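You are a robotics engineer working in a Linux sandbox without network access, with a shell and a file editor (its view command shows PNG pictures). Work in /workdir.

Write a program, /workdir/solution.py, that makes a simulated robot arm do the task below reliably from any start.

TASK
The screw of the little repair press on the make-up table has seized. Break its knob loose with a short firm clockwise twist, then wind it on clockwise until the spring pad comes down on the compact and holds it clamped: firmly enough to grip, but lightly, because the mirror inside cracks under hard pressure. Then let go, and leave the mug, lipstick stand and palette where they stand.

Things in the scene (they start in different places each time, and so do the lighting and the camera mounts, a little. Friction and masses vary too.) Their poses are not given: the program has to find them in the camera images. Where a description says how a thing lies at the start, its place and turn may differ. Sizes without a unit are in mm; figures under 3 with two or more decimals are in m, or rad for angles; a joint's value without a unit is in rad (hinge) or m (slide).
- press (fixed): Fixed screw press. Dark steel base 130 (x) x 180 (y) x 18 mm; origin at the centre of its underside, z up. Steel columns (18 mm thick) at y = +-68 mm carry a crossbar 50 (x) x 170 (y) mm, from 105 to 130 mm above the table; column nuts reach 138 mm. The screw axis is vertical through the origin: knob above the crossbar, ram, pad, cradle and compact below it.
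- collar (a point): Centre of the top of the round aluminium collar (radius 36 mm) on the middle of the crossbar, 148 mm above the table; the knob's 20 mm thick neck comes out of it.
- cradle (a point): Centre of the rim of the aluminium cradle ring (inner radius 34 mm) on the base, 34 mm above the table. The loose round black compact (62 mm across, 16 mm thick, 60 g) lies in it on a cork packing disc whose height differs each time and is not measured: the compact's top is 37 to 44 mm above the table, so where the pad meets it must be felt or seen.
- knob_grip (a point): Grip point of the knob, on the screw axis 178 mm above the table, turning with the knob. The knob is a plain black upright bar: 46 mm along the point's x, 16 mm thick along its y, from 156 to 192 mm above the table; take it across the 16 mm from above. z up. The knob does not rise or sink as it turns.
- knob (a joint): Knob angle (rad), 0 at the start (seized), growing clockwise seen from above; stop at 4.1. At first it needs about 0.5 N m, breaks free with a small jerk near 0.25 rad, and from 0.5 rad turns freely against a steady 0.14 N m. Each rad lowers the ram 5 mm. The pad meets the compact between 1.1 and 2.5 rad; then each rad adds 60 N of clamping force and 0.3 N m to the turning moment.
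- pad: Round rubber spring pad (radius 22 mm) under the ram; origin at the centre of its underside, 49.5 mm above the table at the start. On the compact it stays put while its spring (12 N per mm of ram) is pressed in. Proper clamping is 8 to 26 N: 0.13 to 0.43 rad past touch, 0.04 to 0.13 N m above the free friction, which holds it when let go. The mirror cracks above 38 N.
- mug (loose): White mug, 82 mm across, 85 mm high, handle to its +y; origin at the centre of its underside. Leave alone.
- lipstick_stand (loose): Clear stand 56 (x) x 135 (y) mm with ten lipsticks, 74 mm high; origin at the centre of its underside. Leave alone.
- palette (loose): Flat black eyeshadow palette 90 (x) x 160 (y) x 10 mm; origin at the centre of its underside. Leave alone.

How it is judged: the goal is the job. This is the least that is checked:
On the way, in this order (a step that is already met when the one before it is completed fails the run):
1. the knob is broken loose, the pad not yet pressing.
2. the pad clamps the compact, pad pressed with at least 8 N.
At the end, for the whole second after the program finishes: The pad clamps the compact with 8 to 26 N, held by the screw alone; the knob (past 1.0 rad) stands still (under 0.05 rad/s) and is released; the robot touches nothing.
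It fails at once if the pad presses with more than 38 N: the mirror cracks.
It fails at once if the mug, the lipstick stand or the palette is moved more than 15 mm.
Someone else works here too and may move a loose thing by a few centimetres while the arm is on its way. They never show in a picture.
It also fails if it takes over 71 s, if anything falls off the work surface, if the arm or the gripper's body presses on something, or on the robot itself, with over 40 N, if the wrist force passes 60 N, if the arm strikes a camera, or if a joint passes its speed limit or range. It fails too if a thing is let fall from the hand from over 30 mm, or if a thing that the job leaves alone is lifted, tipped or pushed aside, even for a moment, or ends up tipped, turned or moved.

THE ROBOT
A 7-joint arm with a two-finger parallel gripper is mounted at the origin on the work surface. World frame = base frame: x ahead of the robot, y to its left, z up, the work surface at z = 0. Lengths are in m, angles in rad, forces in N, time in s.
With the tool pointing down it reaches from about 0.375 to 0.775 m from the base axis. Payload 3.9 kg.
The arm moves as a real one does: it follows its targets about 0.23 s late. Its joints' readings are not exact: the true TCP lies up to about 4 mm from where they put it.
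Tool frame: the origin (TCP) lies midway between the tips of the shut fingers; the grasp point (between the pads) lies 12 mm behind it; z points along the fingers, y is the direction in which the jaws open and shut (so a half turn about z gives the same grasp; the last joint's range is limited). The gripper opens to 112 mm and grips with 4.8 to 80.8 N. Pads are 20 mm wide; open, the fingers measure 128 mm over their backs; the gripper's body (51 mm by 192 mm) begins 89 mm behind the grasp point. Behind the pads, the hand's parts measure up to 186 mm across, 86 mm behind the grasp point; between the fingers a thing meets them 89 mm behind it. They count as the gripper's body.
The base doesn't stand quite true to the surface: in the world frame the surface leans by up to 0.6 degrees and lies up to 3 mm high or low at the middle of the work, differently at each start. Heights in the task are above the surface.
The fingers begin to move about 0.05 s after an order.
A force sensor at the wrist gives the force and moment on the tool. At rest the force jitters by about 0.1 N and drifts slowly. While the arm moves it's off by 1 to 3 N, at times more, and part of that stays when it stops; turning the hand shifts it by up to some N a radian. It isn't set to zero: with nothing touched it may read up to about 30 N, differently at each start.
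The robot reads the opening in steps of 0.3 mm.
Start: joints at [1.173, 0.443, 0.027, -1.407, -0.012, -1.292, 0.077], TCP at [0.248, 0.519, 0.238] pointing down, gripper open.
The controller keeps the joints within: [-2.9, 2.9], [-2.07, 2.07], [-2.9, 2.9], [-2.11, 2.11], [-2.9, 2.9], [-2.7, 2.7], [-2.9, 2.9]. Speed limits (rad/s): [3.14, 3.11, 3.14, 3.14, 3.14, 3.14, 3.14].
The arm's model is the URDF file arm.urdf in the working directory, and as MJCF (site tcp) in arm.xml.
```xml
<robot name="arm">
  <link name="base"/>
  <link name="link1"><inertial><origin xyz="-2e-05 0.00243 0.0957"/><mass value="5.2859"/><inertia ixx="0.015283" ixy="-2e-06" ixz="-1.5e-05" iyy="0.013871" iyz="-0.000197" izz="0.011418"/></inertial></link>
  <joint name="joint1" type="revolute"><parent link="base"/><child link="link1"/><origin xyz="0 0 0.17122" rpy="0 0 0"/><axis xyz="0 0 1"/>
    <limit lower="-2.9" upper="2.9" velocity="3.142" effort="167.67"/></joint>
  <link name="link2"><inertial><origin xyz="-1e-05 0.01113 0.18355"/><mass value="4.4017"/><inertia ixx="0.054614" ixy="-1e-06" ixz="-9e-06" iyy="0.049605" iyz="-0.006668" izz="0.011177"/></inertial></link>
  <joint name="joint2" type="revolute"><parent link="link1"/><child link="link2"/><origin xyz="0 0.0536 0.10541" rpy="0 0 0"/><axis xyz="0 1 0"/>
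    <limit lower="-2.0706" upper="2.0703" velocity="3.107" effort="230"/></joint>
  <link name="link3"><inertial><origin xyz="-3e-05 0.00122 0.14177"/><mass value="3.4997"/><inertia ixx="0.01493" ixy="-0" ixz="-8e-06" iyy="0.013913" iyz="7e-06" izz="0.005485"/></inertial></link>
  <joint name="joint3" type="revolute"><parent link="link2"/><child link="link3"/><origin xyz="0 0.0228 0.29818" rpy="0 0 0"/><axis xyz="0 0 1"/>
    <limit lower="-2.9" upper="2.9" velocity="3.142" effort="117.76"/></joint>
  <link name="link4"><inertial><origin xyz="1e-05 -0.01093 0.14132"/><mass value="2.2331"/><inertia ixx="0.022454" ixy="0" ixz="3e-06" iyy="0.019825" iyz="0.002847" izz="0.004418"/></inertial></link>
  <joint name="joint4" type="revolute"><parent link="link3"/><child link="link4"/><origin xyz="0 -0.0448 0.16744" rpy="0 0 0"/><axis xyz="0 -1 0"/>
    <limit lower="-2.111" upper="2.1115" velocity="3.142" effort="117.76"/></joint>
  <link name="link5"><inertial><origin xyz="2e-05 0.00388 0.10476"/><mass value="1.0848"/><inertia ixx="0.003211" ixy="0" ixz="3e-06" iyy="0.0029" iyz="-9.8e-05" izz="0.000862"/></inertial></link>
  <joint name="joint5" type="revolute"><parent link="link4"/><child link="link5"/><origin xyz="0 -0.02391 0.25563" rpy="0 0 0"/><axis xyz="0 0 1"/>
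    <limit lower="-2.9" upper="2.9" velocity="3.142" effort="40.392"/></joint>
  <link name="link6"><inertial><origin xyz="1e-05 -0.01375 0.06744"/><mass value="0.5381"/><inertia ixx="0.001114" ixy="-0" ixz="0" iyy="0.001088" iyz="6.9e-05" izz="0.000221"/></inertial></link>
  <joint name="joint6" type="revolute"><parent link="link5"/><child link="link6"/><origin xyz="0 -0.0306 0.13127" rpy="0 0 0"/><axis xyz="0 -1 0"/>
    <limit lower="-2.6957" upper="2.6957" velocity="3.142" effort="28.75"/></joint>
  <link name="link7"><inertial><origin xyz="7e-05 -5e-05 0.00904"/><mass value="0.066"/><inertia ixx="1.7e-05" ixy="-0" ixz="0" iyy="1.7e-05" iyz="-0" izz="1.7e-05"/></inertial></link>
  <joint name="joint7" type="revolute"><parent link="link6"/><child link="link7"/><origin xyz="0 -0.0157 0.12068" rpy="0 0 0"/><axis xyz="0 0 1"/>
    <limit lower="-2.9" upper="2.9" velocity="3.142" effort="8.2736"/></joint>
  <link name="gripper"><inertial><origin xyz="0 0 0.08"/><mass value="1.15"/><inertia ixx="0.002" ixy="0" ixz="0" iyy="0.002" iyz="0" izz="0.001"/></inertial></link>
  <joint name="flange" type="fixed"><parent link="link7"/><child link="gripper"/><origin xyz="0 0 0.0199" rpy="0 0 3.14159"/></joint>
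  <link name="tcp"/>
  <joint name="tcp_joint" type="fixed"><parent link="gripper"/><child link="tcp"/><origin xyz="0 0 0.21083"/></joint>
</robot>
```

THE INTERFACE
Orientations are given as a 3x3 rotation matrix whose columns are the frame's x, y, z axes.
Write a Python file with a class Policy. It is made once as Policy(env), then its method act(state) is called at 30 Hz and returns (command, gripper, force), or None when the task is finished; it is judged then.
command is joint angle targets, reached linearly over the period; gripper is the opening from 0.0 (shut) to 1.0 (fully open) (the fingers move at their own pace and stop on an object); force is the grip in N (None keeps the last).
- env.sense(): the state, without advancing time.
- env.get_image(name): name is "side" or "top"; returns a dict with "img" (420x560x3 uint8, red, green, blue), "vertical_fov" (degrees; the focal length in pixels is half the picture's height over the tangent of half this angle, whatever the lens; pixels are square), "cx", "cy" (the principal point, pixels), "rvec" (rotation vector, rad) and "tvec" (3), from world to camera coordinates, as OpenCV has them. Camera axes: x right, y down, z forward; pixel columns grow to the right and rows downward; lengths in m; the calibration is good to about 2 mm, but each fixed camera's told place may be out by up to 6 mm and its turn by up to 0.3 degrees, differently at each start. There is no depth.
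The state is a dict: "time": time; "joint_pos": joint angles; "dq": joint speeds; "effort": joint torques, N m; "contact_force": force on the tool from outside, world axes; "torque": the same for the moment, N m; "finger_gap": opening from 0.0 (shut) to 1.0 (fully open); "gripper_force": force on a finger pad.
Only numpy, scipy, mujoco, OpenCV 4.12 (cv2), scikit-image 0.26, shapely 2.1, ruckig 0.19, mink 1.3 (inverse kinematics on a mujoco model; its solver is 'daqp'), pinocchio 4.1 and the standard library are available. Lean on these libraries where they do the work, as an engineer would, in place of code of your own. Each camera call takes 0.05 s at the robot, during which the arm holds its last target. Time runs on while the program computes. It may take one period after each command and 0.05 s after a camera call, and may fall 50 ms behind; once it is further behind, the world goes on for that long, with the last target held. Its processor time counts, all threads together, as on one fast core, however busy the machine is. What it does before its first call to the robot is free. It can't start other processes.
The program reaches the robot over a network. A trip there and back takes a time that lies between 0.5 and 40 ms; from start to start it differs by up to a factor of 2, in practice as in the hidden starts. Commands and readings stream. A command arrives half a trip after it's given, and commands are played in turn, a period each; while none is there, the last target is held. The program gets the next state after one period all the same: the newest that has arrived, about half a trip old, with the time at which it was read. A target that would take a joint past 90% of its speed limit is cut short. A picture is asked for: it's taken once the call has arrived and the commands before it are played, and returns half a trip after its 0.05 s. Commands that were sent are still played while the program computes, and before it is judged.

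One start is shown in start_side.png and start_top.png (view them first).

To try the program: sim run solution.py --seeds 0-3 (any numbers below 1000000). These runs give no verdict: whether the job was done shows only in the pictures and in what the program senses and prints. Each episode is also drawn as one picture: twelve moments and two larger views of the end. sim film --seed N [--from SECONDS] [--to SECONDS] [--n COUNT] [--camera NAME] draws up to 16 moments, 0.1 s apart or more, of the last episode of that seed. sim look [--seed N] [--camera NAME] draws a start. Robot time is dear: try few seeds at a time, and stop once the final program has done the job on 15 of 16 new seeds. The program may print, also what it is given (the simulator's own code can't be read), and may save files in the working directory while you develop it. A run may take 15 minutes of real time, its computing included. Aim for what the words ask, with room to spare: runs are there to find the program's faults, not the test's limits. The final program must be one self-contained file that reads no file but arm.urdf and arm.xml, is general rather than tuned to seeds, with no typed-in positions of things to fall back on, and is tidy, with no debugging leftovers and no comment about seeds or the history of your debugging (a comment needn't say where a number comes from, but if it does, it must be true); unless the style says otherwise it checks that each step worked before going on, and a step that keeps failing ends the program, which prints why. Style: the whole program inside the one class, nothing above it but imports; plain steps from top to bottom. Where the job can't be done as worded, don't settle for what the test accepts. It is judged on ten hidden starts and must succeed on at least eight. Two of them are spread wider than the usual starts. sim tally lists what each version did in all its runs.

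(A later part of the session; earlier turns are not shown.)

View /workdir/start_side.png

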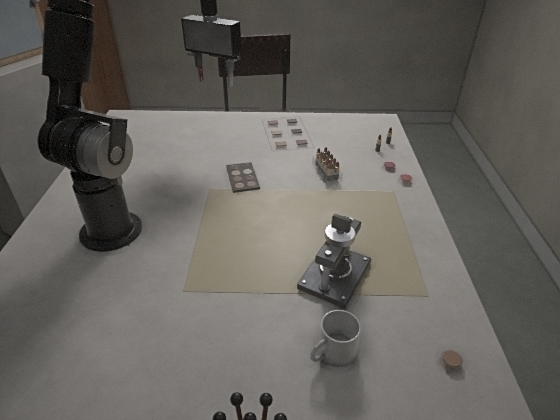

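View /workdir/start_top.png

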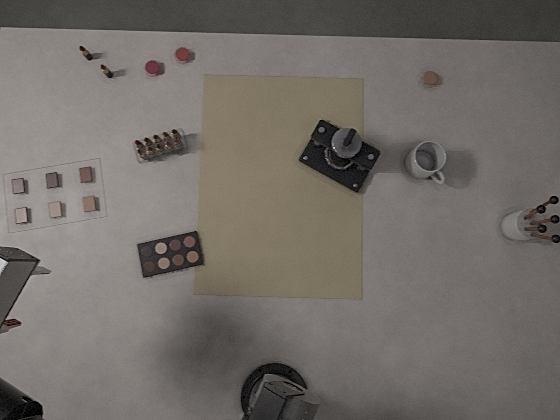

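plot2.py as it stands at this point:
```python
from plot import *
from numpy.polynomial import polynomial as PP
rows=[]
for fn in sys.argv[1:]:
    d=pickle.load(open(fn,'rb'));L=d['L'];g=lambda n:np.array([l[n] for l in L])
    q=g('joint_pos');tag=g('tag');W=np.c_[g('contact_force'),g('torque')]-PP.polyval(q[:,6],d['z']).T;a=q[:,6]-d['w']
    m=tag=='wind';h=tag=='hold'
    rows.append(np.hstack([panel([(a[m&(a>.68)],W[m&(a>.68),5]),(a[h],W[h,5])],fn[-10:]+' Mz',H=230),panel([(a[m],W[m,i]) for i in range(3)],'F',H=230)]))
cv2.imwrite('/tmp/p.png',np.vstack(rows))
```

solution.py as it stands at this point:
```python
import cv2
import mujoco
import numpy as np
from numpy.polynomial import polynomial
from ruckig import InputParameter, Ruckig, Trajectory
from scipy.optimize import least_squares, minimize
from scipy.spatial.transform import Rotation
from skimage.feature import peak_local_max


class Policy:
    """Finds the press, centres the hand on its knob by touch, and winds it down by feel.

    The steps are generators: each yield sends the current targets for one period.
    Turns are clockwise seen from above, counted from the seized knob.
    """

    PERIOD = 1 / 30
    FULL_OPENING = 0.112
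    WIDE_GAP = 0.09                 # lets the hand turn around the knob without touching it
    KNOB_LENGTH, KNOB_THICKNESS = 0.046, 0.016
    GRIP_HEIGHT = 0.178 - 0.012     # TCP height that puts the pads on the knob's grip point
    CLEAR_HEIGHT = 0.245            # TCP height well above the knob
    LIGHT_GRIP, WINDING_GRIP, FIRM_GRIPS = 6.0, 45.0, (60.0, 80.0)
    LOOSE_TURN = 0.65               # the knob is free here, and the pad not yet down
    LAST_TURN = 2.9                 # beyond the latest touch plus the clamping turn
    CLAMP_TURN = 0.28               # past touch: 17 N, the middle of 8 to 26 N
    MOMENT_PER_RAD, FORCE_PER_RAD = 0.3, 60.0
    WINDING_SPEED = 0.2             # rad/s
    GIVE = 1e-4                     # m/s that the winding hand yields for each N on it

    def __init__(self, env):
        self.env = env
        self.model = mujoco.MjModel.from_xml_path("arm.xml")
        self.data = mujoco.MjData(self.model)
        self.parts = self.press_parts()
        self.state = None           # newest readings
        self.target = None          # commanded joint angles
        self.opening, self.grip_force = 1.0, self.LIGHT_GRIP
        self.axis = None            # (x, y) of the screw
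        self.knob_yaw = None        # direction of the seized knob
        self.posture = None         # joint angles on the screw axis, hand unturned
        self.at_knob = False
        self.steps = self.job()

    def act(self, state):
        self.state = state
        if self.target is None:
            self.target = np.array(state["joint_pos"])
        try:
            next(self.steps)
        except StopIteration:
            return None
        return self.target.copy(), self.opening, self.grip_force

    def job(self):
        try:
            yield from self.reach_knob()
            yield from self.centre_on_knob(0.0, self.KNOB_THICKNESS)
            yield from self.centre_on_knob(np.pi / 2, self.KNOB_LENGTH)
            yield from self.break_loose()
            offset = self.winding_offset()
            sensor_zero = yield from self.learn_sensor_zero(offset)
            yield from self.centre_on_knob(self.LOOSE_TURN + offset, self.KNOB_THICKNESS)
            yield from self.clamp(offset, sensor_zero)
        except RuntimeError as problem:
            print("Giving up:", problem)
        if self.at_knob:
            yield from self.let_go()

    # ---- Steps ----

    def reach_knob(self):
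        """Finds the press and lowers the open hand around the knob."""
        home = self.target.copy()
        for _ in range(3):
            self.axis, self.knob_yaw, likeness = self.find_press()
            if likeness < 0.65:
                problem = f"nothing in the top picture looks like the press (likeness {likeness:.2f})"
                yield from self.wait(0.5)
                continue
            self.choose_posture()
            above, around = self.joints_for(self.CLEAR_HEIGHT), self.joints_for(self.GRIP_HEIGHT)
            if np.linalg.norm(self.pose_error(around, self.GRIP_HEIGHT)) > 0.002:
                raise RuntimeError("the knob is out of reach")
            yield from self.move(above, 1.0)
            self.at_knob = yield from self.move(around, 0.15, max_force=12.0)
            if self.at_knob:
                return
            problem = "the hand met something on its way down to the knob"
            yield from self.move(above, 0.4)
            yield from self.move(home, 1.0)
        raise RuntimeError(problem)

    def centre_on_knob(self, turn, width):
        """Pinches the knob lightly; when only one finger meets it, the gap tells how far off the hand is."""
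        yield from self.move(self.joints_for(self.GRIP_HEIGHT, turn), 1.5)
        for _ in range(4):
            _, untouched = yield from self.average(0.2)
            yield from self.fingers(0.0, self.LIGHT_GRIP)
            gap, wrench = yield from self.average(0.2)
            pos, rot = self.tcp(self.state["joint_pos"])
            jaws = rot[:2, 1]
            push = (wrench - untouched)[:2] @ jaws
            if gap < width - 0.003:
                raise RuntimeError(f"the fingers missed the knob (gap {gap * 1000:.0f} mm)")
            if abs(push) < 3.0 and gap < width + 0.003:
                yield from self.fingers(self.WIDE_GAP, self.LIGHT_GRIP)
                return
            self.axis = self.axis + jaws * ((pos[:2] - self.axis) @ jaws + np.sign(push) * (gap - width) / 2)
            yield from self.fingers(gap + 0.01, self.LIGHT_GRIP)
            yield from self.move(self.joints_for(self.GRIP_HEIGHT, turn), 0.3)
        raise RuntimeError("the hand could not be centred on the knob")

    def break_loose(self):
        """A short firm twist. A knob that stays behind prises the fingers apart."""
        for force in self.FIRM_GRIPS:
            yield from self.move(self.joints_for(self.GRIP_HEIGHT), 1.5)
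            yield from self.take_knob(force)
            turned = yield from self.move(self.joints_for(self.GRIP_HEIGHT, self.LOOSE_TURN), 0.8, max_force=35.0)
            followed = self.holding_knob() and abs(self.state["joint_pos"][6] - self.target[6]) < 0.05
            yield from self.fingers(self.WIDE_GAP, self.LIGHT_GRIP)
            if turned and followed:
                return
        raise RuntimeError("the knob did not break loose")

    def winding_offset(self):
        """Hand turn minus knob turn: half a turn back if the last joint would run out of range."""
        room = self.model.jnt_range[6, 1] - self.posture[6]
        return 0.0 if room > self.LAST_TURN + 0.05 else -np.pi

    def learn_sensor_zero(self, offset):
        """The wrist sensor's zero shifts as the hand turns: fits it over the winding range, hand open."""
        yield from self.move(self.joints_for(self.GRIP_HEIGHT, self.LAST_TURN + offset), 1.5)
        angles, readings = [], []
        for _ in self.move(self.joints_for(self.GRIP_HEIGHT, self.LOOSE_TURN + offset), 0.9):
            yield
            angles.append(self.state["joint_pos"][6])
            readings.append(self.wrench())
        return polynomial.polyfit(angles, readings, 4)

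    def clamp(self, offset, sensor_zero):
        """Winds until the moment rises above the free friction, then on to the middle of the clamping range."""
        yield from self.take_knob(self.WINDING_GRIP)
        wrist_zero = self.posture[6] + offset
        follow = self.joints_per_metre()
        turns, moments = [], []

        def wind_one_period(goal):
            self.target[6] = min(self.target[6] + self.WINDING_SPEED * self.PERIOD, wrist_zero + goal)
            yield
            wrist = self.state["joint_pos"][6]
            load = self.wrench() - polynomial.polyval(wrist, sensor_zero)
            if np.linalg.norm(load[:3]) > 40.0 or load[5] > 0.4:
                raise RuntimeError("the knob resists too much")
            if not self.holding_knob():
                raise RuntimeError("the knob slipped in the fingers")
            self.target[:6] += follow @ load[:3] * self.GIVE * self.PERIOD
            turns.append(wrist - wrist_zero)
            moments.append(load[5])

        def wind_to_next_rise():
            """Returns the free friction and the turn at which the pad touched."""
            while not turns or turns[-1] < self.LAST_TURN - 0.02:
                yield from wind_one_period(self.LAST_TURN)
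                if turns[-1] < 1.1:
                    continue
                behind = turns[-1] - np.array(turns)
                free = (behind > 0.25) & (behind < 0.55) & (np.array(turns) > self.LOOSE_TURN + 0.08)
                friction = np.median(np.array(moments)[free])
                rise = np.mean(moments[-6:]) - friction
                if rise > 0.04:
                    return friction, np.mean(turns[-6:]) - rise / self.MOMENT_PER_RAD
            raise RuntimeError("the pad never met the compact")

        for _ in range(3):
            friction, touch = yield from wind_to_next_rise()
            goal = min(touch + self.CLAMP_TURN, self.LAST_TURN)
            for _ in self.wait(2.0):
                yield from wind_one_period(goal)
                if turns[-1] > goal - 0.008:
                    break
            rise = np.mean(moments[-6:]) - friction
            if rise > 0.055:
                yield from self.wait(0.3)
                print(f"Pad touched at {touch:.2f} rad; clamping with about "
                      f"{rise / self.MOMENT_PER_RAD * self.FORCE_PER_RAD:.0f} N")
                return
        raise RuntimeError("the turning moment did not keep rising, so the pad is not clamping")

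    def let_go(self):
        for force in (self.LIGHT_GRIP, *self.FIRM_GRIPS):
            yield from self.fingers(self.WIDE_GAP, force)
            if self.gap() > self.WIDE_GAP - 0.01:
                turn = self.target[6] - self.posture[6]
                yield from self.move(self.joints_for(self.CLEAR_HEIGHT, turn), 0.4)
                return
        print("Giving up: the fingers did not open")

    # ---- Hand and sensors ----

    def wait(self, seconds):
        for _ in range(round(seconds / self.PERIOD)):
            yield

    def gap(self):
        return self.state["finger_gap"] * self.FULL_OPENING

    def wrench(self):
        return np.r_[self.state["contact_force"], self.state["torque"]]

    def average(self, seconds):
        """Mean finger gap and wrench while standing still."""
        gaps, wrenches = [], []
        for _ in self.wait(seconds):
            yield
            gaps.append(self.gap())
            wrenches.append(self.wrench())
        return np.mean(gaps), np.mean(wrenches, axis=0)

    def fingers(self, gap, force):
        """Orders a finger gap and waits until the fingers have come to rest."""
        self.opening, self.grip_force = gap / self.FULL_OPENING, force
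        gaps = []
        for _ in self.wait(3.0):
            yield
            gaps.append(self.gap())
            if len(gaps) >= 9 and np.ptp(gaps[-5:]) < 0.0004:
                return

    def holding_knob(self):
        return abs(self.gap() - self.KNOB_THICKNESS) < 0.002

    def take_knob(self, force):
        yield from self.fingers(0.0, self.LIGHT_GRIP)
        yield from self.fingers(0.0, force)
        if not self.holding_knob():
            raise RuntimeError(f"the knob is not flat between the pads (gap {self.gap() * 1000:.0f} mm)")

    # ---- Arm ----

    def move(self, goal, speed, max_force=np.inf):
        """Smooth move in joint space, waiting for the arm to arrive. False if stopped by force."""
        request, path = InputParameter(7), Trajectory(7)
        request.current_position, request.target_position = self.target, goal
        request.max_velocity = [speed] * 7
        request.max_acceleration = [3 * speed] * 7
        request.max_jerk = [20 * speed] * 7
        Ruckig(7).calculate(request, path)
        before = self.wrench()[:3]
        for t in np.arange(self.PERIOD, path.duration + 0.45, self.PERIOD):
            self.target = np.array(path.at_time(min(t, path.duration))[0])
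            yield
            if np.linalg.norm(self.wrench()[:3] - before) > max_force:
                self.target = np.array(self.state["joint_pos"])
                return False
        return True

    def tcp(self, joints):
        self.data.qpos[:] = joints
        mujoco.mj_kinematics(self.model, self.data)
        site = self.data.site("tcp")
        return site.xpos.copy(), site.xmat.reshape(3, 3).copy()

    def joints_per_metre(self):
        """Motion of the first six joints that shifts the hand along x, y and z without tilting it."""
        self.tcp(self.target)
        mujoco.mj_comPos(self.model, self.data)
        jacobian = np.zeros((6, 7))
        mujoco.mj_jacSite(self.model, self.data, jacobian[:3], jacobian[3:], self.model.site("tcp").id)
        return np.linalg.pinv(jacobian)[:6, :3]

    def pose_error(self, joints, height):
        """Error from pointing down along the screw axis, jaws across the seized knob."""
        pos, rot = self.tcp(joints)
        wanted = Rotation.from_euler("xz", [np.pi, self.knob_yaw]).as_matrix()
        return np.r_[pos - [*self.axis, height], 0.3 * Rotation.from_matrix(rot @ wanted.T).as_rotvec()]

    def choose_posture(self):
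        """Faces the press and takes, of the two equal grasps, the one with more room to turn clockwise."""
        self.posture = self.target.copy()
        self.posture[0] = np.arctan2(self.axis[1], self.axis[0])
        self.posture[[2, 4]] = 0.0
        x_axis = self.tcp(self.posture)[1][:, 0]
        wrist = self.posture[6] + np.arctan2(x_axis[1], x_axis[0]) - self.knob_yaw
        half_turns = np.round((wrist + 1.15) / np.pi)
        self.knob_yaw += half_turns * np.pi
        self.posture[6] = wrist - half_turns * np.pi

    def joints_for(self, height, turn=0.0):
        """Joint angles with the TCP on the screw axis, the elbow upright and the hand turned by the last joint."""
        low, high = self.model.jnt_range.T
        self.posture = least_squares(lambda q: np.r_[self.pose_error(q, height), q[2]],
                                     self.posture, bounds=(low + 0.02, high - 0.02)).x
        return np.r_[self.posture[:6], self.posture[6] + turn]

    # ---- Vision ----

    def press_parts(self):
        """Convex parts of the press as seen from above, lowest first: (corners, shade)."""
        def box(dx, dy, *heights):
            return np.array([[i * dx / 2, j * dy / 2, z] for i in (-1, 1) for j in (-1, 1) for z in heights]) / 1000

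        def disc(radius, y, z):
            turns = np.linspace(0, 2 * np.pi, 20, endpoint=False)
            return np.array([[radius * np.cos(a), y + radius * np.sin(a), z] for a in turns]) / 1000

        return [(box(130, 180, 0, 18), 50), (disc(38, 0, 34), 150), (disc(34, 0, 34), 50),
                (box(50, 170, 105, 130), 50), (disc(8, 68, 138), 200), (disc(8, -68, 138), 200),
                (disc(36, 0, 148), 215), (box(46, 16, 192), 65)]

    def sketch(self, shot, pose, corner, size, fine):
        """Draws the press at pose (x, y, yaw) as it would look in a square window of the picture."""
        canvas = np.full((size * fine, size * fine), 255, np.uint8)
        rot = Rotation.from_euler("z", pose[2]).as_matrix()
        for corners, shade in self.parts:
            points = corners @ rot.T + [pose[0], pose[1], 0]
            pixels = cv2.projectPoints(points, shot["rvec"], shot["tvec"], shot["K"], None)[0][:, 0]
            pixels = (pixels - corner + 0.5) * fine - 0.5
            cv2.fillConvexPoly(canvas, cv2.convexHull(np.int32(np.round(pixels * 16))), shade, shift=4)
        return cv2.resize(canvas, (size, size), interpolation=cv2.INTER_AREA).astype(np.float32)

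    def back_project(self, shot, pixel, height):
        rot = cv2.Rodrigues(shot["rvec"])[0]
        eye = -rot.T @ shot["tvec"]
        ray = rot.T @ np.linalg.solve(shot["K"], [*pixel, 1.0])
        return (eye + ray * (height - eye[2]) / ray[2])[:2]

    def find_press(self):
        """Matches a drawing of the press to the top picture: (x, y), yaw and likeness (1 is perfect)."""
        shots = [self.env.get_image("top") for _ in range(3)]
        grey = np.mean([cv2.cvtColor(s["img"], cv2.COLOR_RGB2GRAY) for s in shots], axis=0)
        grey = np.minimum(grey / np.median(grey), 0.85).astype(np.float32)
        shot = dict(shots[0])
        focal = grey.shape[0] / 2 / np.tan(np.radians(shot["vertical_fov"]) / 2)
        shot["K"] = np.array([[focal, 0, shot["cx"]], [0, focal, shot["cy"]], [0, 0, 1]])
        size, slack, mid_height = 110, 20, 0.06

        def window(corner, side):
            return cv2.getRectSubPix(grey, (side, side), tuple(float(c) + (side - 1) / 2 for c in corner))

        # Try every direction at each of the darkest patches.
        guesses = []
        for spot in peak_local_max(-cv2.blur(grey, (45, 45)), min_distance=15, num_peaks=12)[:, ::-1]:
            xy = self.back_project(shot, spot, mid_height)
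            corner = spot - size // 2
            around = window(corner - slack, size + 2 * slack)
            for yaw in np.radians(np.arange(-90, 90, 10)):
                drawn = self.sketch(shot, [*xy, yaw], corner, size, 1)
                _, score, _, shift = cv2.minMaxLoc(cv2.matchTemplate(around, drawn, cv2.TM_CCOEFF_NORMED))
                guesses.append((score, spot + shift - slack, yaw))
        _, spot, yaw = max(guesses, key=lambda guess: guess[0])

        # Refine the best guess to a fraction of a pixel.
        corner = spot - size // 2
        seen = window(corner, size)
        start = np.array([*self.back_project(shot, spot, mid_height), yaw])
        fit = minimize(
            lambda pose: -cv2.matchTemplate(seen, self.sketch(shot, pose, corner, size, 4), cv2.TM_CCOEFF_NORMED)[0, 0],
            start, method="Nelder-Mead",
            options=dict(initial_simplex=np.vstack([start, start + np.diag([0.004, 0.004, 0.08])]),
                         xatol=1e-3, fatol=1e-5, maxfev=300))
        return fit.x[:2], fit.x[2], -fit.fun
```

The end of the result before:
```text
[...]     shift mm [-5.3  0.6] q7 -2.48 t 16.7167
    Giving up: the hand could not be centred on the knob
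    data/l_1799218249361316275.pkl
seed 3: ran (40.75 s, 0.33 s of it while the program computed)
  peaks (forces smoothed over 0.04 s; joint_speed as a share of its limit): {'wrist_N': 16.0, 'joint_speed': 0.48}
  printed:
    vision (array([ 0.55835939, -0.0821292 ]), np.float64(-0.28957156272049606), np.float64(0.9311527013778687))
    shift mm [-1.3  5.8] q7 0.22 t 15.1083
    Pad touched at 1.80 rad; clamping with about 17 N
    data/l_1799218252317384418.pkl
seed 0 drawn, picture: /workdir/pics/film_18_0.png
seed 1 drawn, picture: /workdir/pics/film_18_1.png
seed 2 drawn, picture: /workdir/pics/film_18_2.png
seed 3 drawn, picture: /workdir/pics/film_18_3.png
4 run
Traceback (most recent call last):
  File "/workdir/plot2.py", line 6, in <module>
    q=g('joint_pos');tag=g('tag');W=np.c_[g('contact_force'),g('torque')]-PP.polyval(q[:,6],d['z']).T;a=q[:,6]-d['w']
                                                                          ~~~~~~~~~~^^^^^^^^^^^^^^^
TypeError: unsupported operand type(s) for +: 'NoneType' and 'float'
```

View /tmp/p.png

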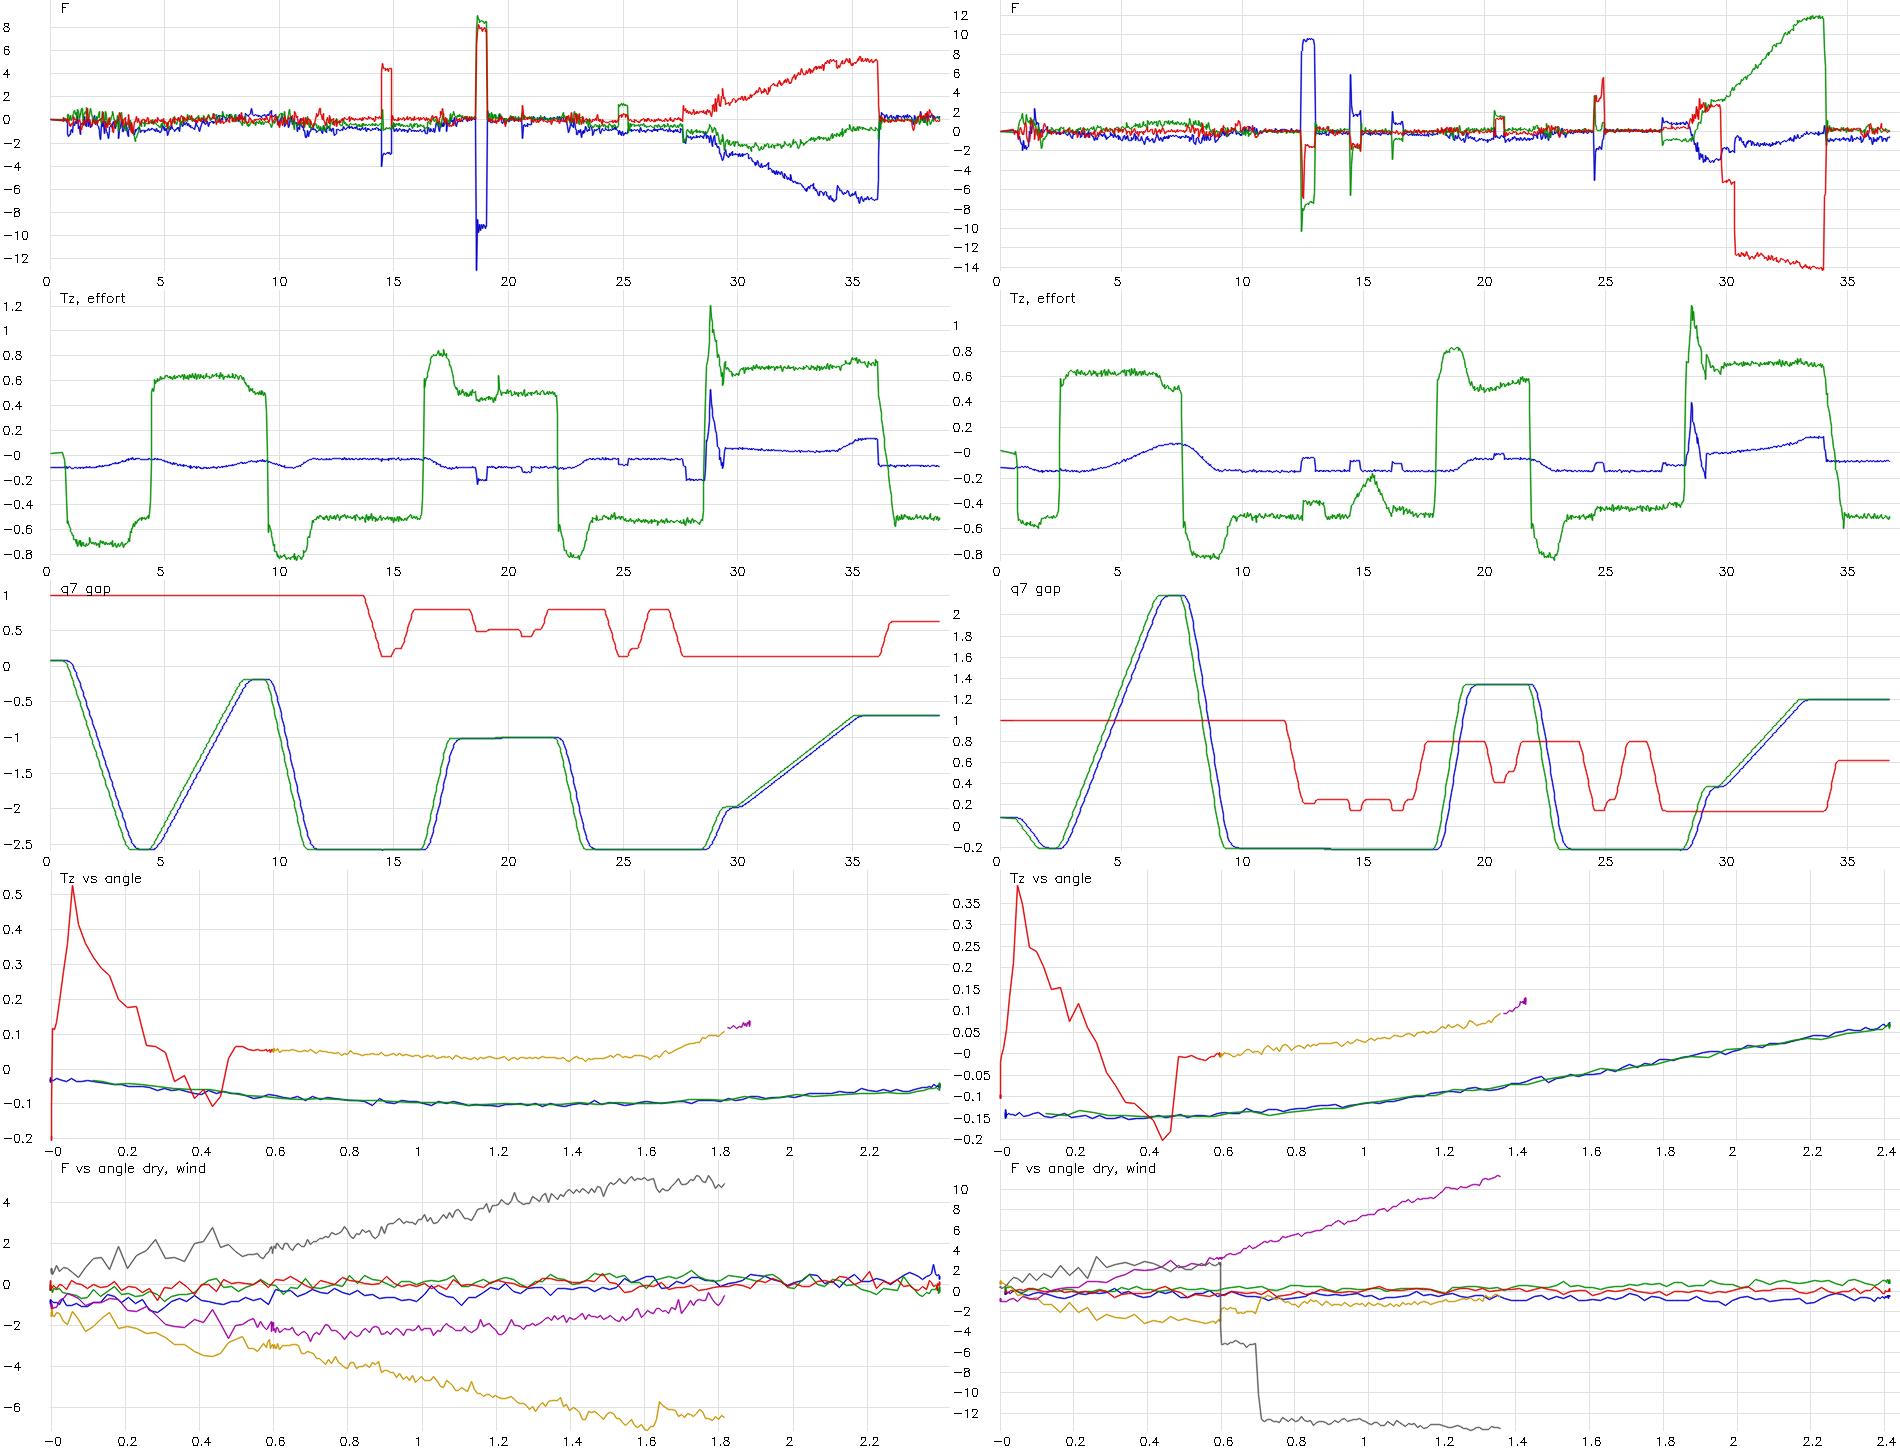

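```bash
cd /workdir; python3 plot2.py data/l_*700.pkl data/l_*040.pkl data/l_*418.pkl
cat > probes.py <<'E'
import sys,pickle,numpy as np
from solution import Policy
p=Policy(None);np.set_printoptions(precision=2,suppress=True)
for fn in sys.argv[1:]:
  L=pickle.load(open(fn,'rb'))['L'];print(fn);a0=None
  for i in range(1,len(L)):
    if L[i]['opening']==0 and L[i-1]['opening']>0: z=L[i-1]
    if L[i]['opening']>0 and L[i-1]['opening']==0:
        l=L[i-1];pos,R=p.tcp(l['joint_pos']);tp=p.tcp(l['target'])[0];zp=p.tcp(z['joint_pos'])[0]
        if a0 is None:a0=tp
        print(round(l['time'],1),'q7 %.2f gap %.2f'%(l['joint_pos'][6],l['finger_gap']*112),'F',R.T@(l['contact_force']-z['contact_force']),'tgt',R.T@(tp-a0)*1e3,'before',R.T@(zp-tp)*1e3,'during',R.T@(pos-tp)*1e3)
E
python3 probes.py data/l_*
```

View /tmp/p.png

```text
data/l_1799218249361316275.pkl
8.2 q7 -2.48 gap 17.62 F [  3.11 -12.13 -11.64] tgt [0. 0. 0.] before [-0.02 -0.01 -0.01] during [-0.07 -2.82  0.19]
10.1 q7 -2.48 gap 16.11 F [-0.38 -1.66  0.88] tgt [ 0.02 -3.63 -0.  ] before [ 0.36 -0.15  1.35] during [ 0.19 -0.2   0.22]
14.0 q7 -0.91 gap 52.12 F [  2.52 -11.88  -7.84] tgt [-3.63 -0.02  0.  ] before [ 0.05 -0.08 -0.22] during [-0.04 -0.82 -0.15]
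16.0 q7 -0.91 gap 46.07 F [ 1.93 -1.24  0.59] tgt [-3.63 -3.89 -0.  ] before [ 0.32 -0.04  0.03] during [ 0.31 -0.15  0.01]
21.5 q7 -1.83 gap 15.86 F [-2.49 -4.28 -5.85] tgt [ 0.92 -5.24  0.  ] before [-0.14 -0.07 -0.03] during [-0.2  -0.31 -0.01]
29.9 q7 -1.83 gap 15.86 F [ 0.14 -4.43 -3.02] tgt [ 0.9  -5.25  0.  ] before [0.3  0.06 0.05] during [-0.14 -0.28  0.07]
31.7 q7 -1.83 gap 15.86 F [-0.45 -4.51 -2.19] tgt [ 0.9  -5.45 -0.  ] before [-0.14  0.12  0.  ] during [-0.16 -0.06 -0.44]
33.4 q7 -1.83 gap 15.86 F [ 0.74 -5.53 -3.22] tgt [ 0.9  -5.44 -0.01] before [-0.27  0.6  -0.47] during [-0.29 -0.04 -0.42]
35.0 q7 -1.83 gap 15.86 F [-0.   -6.87 -5.97] tgt [ 0.9  -5.42 -0.01] before [-0.35  0.3  -0.46] during [-0.34 -0.04 -0.4 ]
data/l_1799218249690640700.pkl
8.0 q7 -2.58 gap 16.11 F [ 2.63 -0.82 -5.11] tgt [0. 0. 0.] before [0.14 0.24 0.02] during [ 0.07 -0.55  0.05]
11.9 q7 -1.01 gap 53.88 F [  1.45 -11.84  -7.47] tgt [0. 0. 0.] before [-0.52 -0.04  0.1 ] during [-0.57 -1.08  0.2 ]
14.0 q7 -1.00 gap 46.07 F [ 0.15 -1.79 -0.12] tgt [ 0.01 -5.03  0.  ] before [0.04 0.02 0.19] during [ 0.12 -0.11  0.03]
19.5 q7 -1.93 gap 15.86 F [-1.34 -4.69 -2.24] tgt [ 4.02 -3.02 -0.  ] before [0.11 0.08 0.01] during [-0.32 -0.52  0.  ]
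27.9 q7 -1.92 gap 15.86 F [-0.6  -2.73  0.87] tgt [ 4.01 -3.03  0.01] before [ 0.18 -0.07  0.06] during [ 0.05 -0.55 -0.24]
36.7 q7 -0.70 gap 15.86 F [ 2.38  5.57 11.  ] tgt [-2.39 -4.69  1.43] before [ 0.53 -0.32 -1.72] during [ 0.47 -0.27 -1.81]
data/l_1799218250014960040.pkl
6.2 q7 -0.21 gap 25.43 F [ 1.37 11.9   7.16] tgt [0. 0. 0.] before [ 0.01  0.02 -0.01] during [ 0.12  3.14 -0.13]
8.2 q7 -0.23 gap 16.11 F [0.59 2.55 1.22] tgt [-0.04  7.86 -0.  ] before [-0.16 -0.24  0.14] during [ 0.    0.14 -0.  ]
12.1 q7 1.34 gap 46.07 F [ 3.72 -3.39  5.19] tgt [7.86 0.04 0.  ] before [ 0.34  0.05 -0.04] during [ 0.25 -0.49 -0.21]
13.9 q7 1.35 gap 46.07 F [-0.02 -3.28  7.66] tgt [ 7.86 -0.49 -0.  ] before [0.09 0.45 0.43] during [0.11 0.03 0.27]
15.5 q7 1.35 gap 46.07 F [ 0.35 -0.45  2.45] tgt [ 7.86 -0.49 -0.  ] before [-0.38 -0.07  0.21] during [-0.38 -0.09  0.19]
21.0 q7 0.42 gap 15.86 F [-0.41  1.98  0.52] tgt [5.14 5.97 0.  ] before [-0.15 -0.36  0.16] during [-0.05  0.19  0.1 ]
29.3 q7 0.42 gap 16.11 F [-0.03 -0.22  0.2 ] tgt [5.15 5.96 0.  ] before [-0.09 -0.35 -0.02] during [ 0.22  0.14 -0.46]
36.6 q7 1.36 gap 15.86 F [ 3.06  1.31 -6.26] tgt [ 8.11 -0.19 -0.55] before [ 0.01 -0.49  0.09] during [-0.03 -0.3   0.13]
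data/l_1799218252317384418.pkl
6.6 q7 0.21 gap 21.15 F [ -1.19 -12.04 -10.59] tgt [0. 0. 0.] before [ 0.01  0.01 -0.01] during [-0.02 -2.63  0.17]
8.6 q7 0.22 gap 16.11 F [-0.13 -1.31  1.41] tgt [ 0.01 -5.2  -0.  ] before [-0.91  0.4   0.84] during [-0.17 -0.17  0.22]
12.5 q7 1.79 gap 47.08 F [-5.52 11.88 -4.19] tgt [-5.2  -0.01 -0.01] before [-0.12  0.04 -0.06] during [0.39 2.39 0.01]
14.4 q7 1.79 gap 46.07 F [ 1.81  1.67 -0.9 ] tgt [-5.19  2.92 -0.  ] before [ 0.75 -0.2   0.08] during [ 0.72  0.14 -0.05]
19.9 q7 0.87 gap 15.86 F [-1.47 -0.11 -1.16] tgt [-5.46 -2.38  0.  ] before [-0.17 -0.05 -0.02] during [-0.27 -0.1  -0.01]
27.4 q7 -2.27 gap 16.11 F [ 0.35 -0.05 -0.31] tgt [5.46 2.37 0.  ] before [ 0.43  0.55 -0.24] during [-0.    0.08 -0.25]
37.1 q7 -0.84 gap 15.86 F [-3.61 -4.72 -2.96] tgt [ 2.25 -6.62 -1.46] before [0.51 1.85 1.16] during [0.57 1.23 1.16]
```

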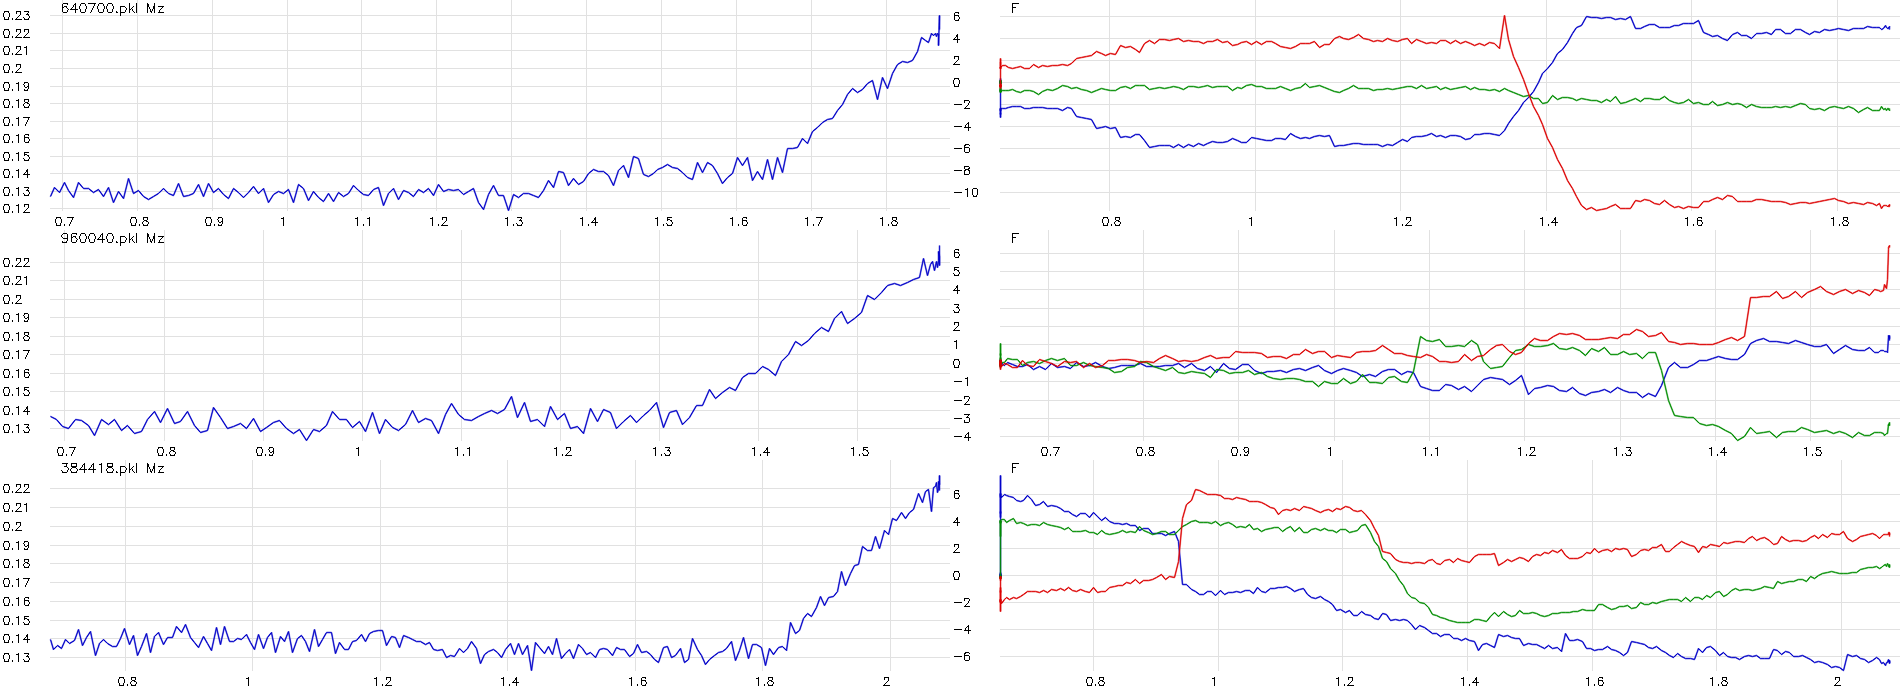

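```bash
cd /workdir; python3 - <<'E'
s=open('solution.py').read()
a=s.index("            if abs(push) < 3.0 and"); b=s.index('        raise RuntimeError("the hand could not be centred')
s=s[:a]+'''            off_centre = (pos[:2] - self.axis) @ jaws
            if abs(push) > 3.0:
                off_centre += np.sign(push) * max(gap - width, 0.0) / 2
            self.axis = self.axis + off_centre * jaws
            if abs(off_centre) < 0.001 and gap < width + 0.003:
                yield from self.fingers(self.WIDE_GAP, self.LIGHT_GRIP)
                return
            yield from self.fingers(gap + 0.01, self.LIGHT_GRIP)
            yield from self.move(self.joints_for(self.GRIP_HEIGHT, turn), 0.3)
'''+s[b:]
open('solution.py','w').write(s)
s=open('logtail.py').read()
s=s[:s.index("        if CREEP")]+'''        if CREEP:
            yield from self.fingers(0.05,6); yield from self.wait(5)
            yield from self.fingers(0,5)
            print('gap after 5 s released', (yield from self.average(.3))[0])
'''
open('logtail.py','w').write(s)
E
mv data/l_* data/old; (cat solution.py logtail.py; echo CREEP=True) > dev.py; sim run dev.py --seeds 2-5; python3 plot2.py data/l_*;python3 probes.py data/l_*
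```

View /tmp/p.png

```text
seed 2: ran (52.13 s, 0.37 s of it while the program computed)
  peaks (forces smoothed over 0.04 s; joint_speed as a share of its limit): {'wrist_N': 17.02, 'joint_speed': 0.48}
  printed:
    vision (array([ 0.43792016, -0.13127524]), np.float64(-0.8709127322970183), np.float64(0.9397923946380615))
    shift mm [-5.5  0.6] q7 -2.48 t 16.7167
    Pad touched at 2.23 rad; clamping with about 17 N
    gap after 5 s released 0.016113612845673506
    data/l_1799218325431255187.pkl
seed 3: ran (47.22 s, 0.33 s of it while the program computed)
  peaks (forces smoothed over 0.04 s; joint_speed as a share of its limit): {'wrist_N': 16.0, 'joint_speed': 0.48}
  printed:
    vision (array([ 0.55835939, -0.0821292 ]), np.float64(-0.28957156272049606), np.float64(0.9311527013778687))
    shift mm [-1.4  6. ] q7 0.22 t 15.1083
    Pad touched at 1.79 rad; clamping with about 17 N
    gap after 5 s released 0.015861837644959857
    data/l_1799218324042969246.pkl
seed 4: ran (45.19 s, 0.33 s of it while the program computed)
  peaks (forces smoothed over 0.04 s; joint_speed as a share of its limit): {'wrist_N': 15.35, 'joint_speed': 0.48}
  printed:
    vision (array([ 0.55421357, -0.06514012]), np.float64(-0.5153131073642407), np.float64(0.9192603230476379))
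    shift mm [5.4 3.2] q7 0.47 t 15.275
    Pad touched at 1.33 rad; clamping with about 17 N
    gap after 5 s released 0.016113612845673506
    data/l_1799218322607912853.pkl
seed 5: ran (47.62 s, 0.42 s of it while the program computed)
  peaks (forces smoothed over 0.04 s; joint_speed as a share of its limit): {'wrist_N': 14.48, 'joint_speed': 0.48}
  printed:
    vision (array([ 0.66563457, -0.06141759]), np.float64(-0.2393819952101518), np.float64(0.9363887906074524))
    shift mm [4.4 1.9] q7 0.21 t 15.1083
    Pad touched at 1.87 rad; clamping with about 17 N
    gap after 5 s released 0.016113612845673506
    data/l_1799218323654683390.pkl
seed 2 drawn, picture: /workdir/pics/film_22_2.png
seed 3 drawn, picture: /workdir/pics/film_22_3.png
seed 4 drawn, picture: /workdir/pics/film_22_4.png
seed 5 drawn, picture: /workdir/pics/film_22_5.png
4 run
data/l_1799218322607912853.pkl
6.6 q7 0.47 gap 21.15 F [ -2.42 -11.48  -9.53] tgt [0. 0. 0.] before [ 0.02  0.01 -0.01] during [-0.01 -2.74  0.15]
8.6 q7 0.48 gap 16.11 F [ 0.31 -1.41  1.68] tgt [ 0.01 -5.32  0.  ] before [-0.14  0.27  0.13] during [-0.02 -0.15 -0.04]
12.6 q7 2.05 gap 48.09 F [  1.13 -12.09   6.64] tgt [-5.47 -0.02 -0.01] before [ 0.05  0.02 -0.06] during [ 0.29 -1.8   0.2 ]
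14.6 q7 2.04 gap 46.07 F [-1.23 -2.86  5.13] tgt [-5.47 -2.86  0.  ] before [-1.07  0.5  -0.02] during [-0.08 -0.26 -0.14]
20.1 q7 1.12 gap 15.86 F [ 0.32 -0.72 -0.89] tgt [-0.82 -6.24 -0.  ] before [-0.05  0.02 -0.18] during [0.12 0.09 0.16]
27.6 q7 -2.02 gap 16.11 F [ 0.65 -1.66 -0.86] tgt [0.82 6.24 0.  ] before [ 0.2  -0.09  0.37] during [ 0.3   0.11 -0.23]
35.1 q7 -1.05 gap 15.86 F [4.64 1.23 0.65] tgt [ 6.    3.04 -0.21] before [-0.08 -0.3  -0.02] during [-0.23 -0.14 -0.03]
41.5 q7 -1.05 gap 16.11 F [-0.08 -2.   -1.39] tgt [ 6.01  3.03 -0.22] before [-0.4   0.03  0.19] during [-0.4  -0.04  0.2 ]
data/l_1799218323654683390.pkl
6.7 q7 0.21 gap 16.11 F [-0.68 -9.12 -8.76] tgt [0. 0. 0.] before [ 0.01 -0.01 -0.01] during [-0.09 -2.78  0.19]
8.5 q7 0.21 gap 16.11 F [ 0.35 -1.12  4.97] tgt [ 0.01 -2.83 -0.  ] before [-0.33  1.36  0.87] during [-0.69 -0.05  0.78]
12.4 q7 1.78 gap 49.35 F [  1.56 -11.76   2.73] tgt [-2.89 -0.01  0.  ] before [ 0.08 -0.24 -0.15] during [-0.49 -1.9  -0.18]
14.4 q7 1.78 gap 46.07 F [-0.4  -2.9   3.34] tgt [-2.89 -3.58  0.  ] before [-0.59  0.13 -0.01] during [-0.13 -0.24 -0.1 ]
19.9 q7 0.86 gap 15.86 F [-0.94  0.18 -1.43] tgt [ 1.33 -4.63 -0.  ] before [-0.12 -0.05  0.19] during [-0.22 -0.06  0.25]
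27.4 q7 -2.28 gap 16.11 F [ 2.2   2.94 -1.08] tgt [-1.32  4.64  0.  ] before [-0.17 -0.31  0.18] during [-0.23  0.04  0.17]
37.5 q7 -0.78 gap 15.86 F [-1.47 -0.88 -6.09] tgt [ 2.46  1.5  -2.21] before [1.94 0.46 2.39] during [ 1.8  -0.11  2.43]
44.0 q7 -0.78 gap 16.11 F [1.89 3.24 0.64] tgt [ 2.47  1.5  -2.2 ] before [ 0.35 -0.17  0.02] during [ 0.3   0.06 -0.01]
data/l_1799218324042969246.pkl
6.6 q7 0.21 gap 21.15 F [ -1.19 -12.04 -10.59] tgt [0. 0. 0.] before [ 0.01  0.01 -0.01] during [-0.02 -2.63  0.17]
8.6 q7 0.22 gap 16.11 F [-0.13 -1.31  1.41] tgt [ 0.01 -5.2  -0.  ] before [-0.91  0.4   0.84] during [-0.17 -0.17  0.22]
12.5 q7 1.79 gap 46.83 F [-5.58 11.87 -4.05] tgt [-5.36 -0.01 -0.01] before [ 0.05  0.04 -0.06] during [0.57 2.43 0.01]
14.4 q7 1.79 gap 46.07 F [-0.79  2.35 -1.34] tgt [-5.36  2.83 -0.  ] before [ 0.2  -0.13  0.09] during [ 0.23  0.22 -0.04]
19.9 q7 0.87 gap 15.86 F [ 0.19 -1.51  5.07] tgt [-5.67 -2.44  0.  ] before [ 0.07 -0.12 -0.02] during [-0.4  -0.03  0.22]
27.4 q7 -2.27 gap 16.11 F [ 3.08 -2.74 -1.48] tgt [ 5.67  2.43 -0.  ] before [0.22 0.12 0.04] during [-0.02  0.1  -0.14]
37.1 q7 -0.85 gap 15.86 F [ 0.73  1.69 -6.65] tgt [ 2.63 -4.79 -1.81] before [ 0.79 -0.31  1.65] during [ 0.53 -0.62  1.68]
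43.6 q7 -0.85 gap 15.86 F [ 3.77 -3.68 -0.27] tgt [ 2.62 -4.8  -1.8 ] before [-0.23  0.05  0.5 ] during [-0.37 -0.44  0.5 ]
data/l_1799218325431255187.pkl
8.2 q7 -2.48 gap 17.62 F [  3.11 -12.13 -11.64] tgt [0. 0. 0.] before [-0.02 -0.01 -0.01] during [-0.07 -2.82  0.19]
10.1 q7 -2.48 gap 16.11 F [-0.38 -1.66  0.88] tgt [ 0.02 -3.63 -0.  ] before [ 0.36 -0.15  1.35] during [ 0.19 -0.2   0.22]
14.0 q7 -0.91 gap 52.12 F [  2.6  -11.91  -9.98] tgt [-3.83 -0.02  0.  ] before [ 0.26 -0.07 -0.3 ] during [ 0.14 -0.84 -0.15]
16.0 q7 -0.91 gap 46.07 F [ 1.96 -0.85  0.74] tgt [-3.83 -3.92 -0.  ] before [0.14 0.04 0.06] during [ 0.31 -0.14  0.02]
21.5 q7 -1.83 gap 15.86 F [ 4.33 -0.55 -1.34] tgt [ 0.91 -5.5  -0.  ] before [-0.24  0.01 -0.02] during [-0.06 -0.15 -0.26]
29.9 q7 -1.83 gap 15.86 F [-2.61  0.06  2.07] tgt [ 0.91 -5.51  0.01] before [0.11 0.42 0.06] during [ 0.17 -0.09  0.05]
42.0 q7 0.03 gap 15.86 F [-0.25  5.94  2.51] tgt [-5.65  0.48  0.64] before [-0.02  0.01 -0.6 ] during [ 0.04 -0.03 -0.62]
48.4 q7 0.03 gap 16.11 F [ 0.68  3.55 -1.13] tgt [-5.65  0.49  0.65] before [-0.03 -0.34  0.12] during [-0.03  0.13  0.1 ]
```

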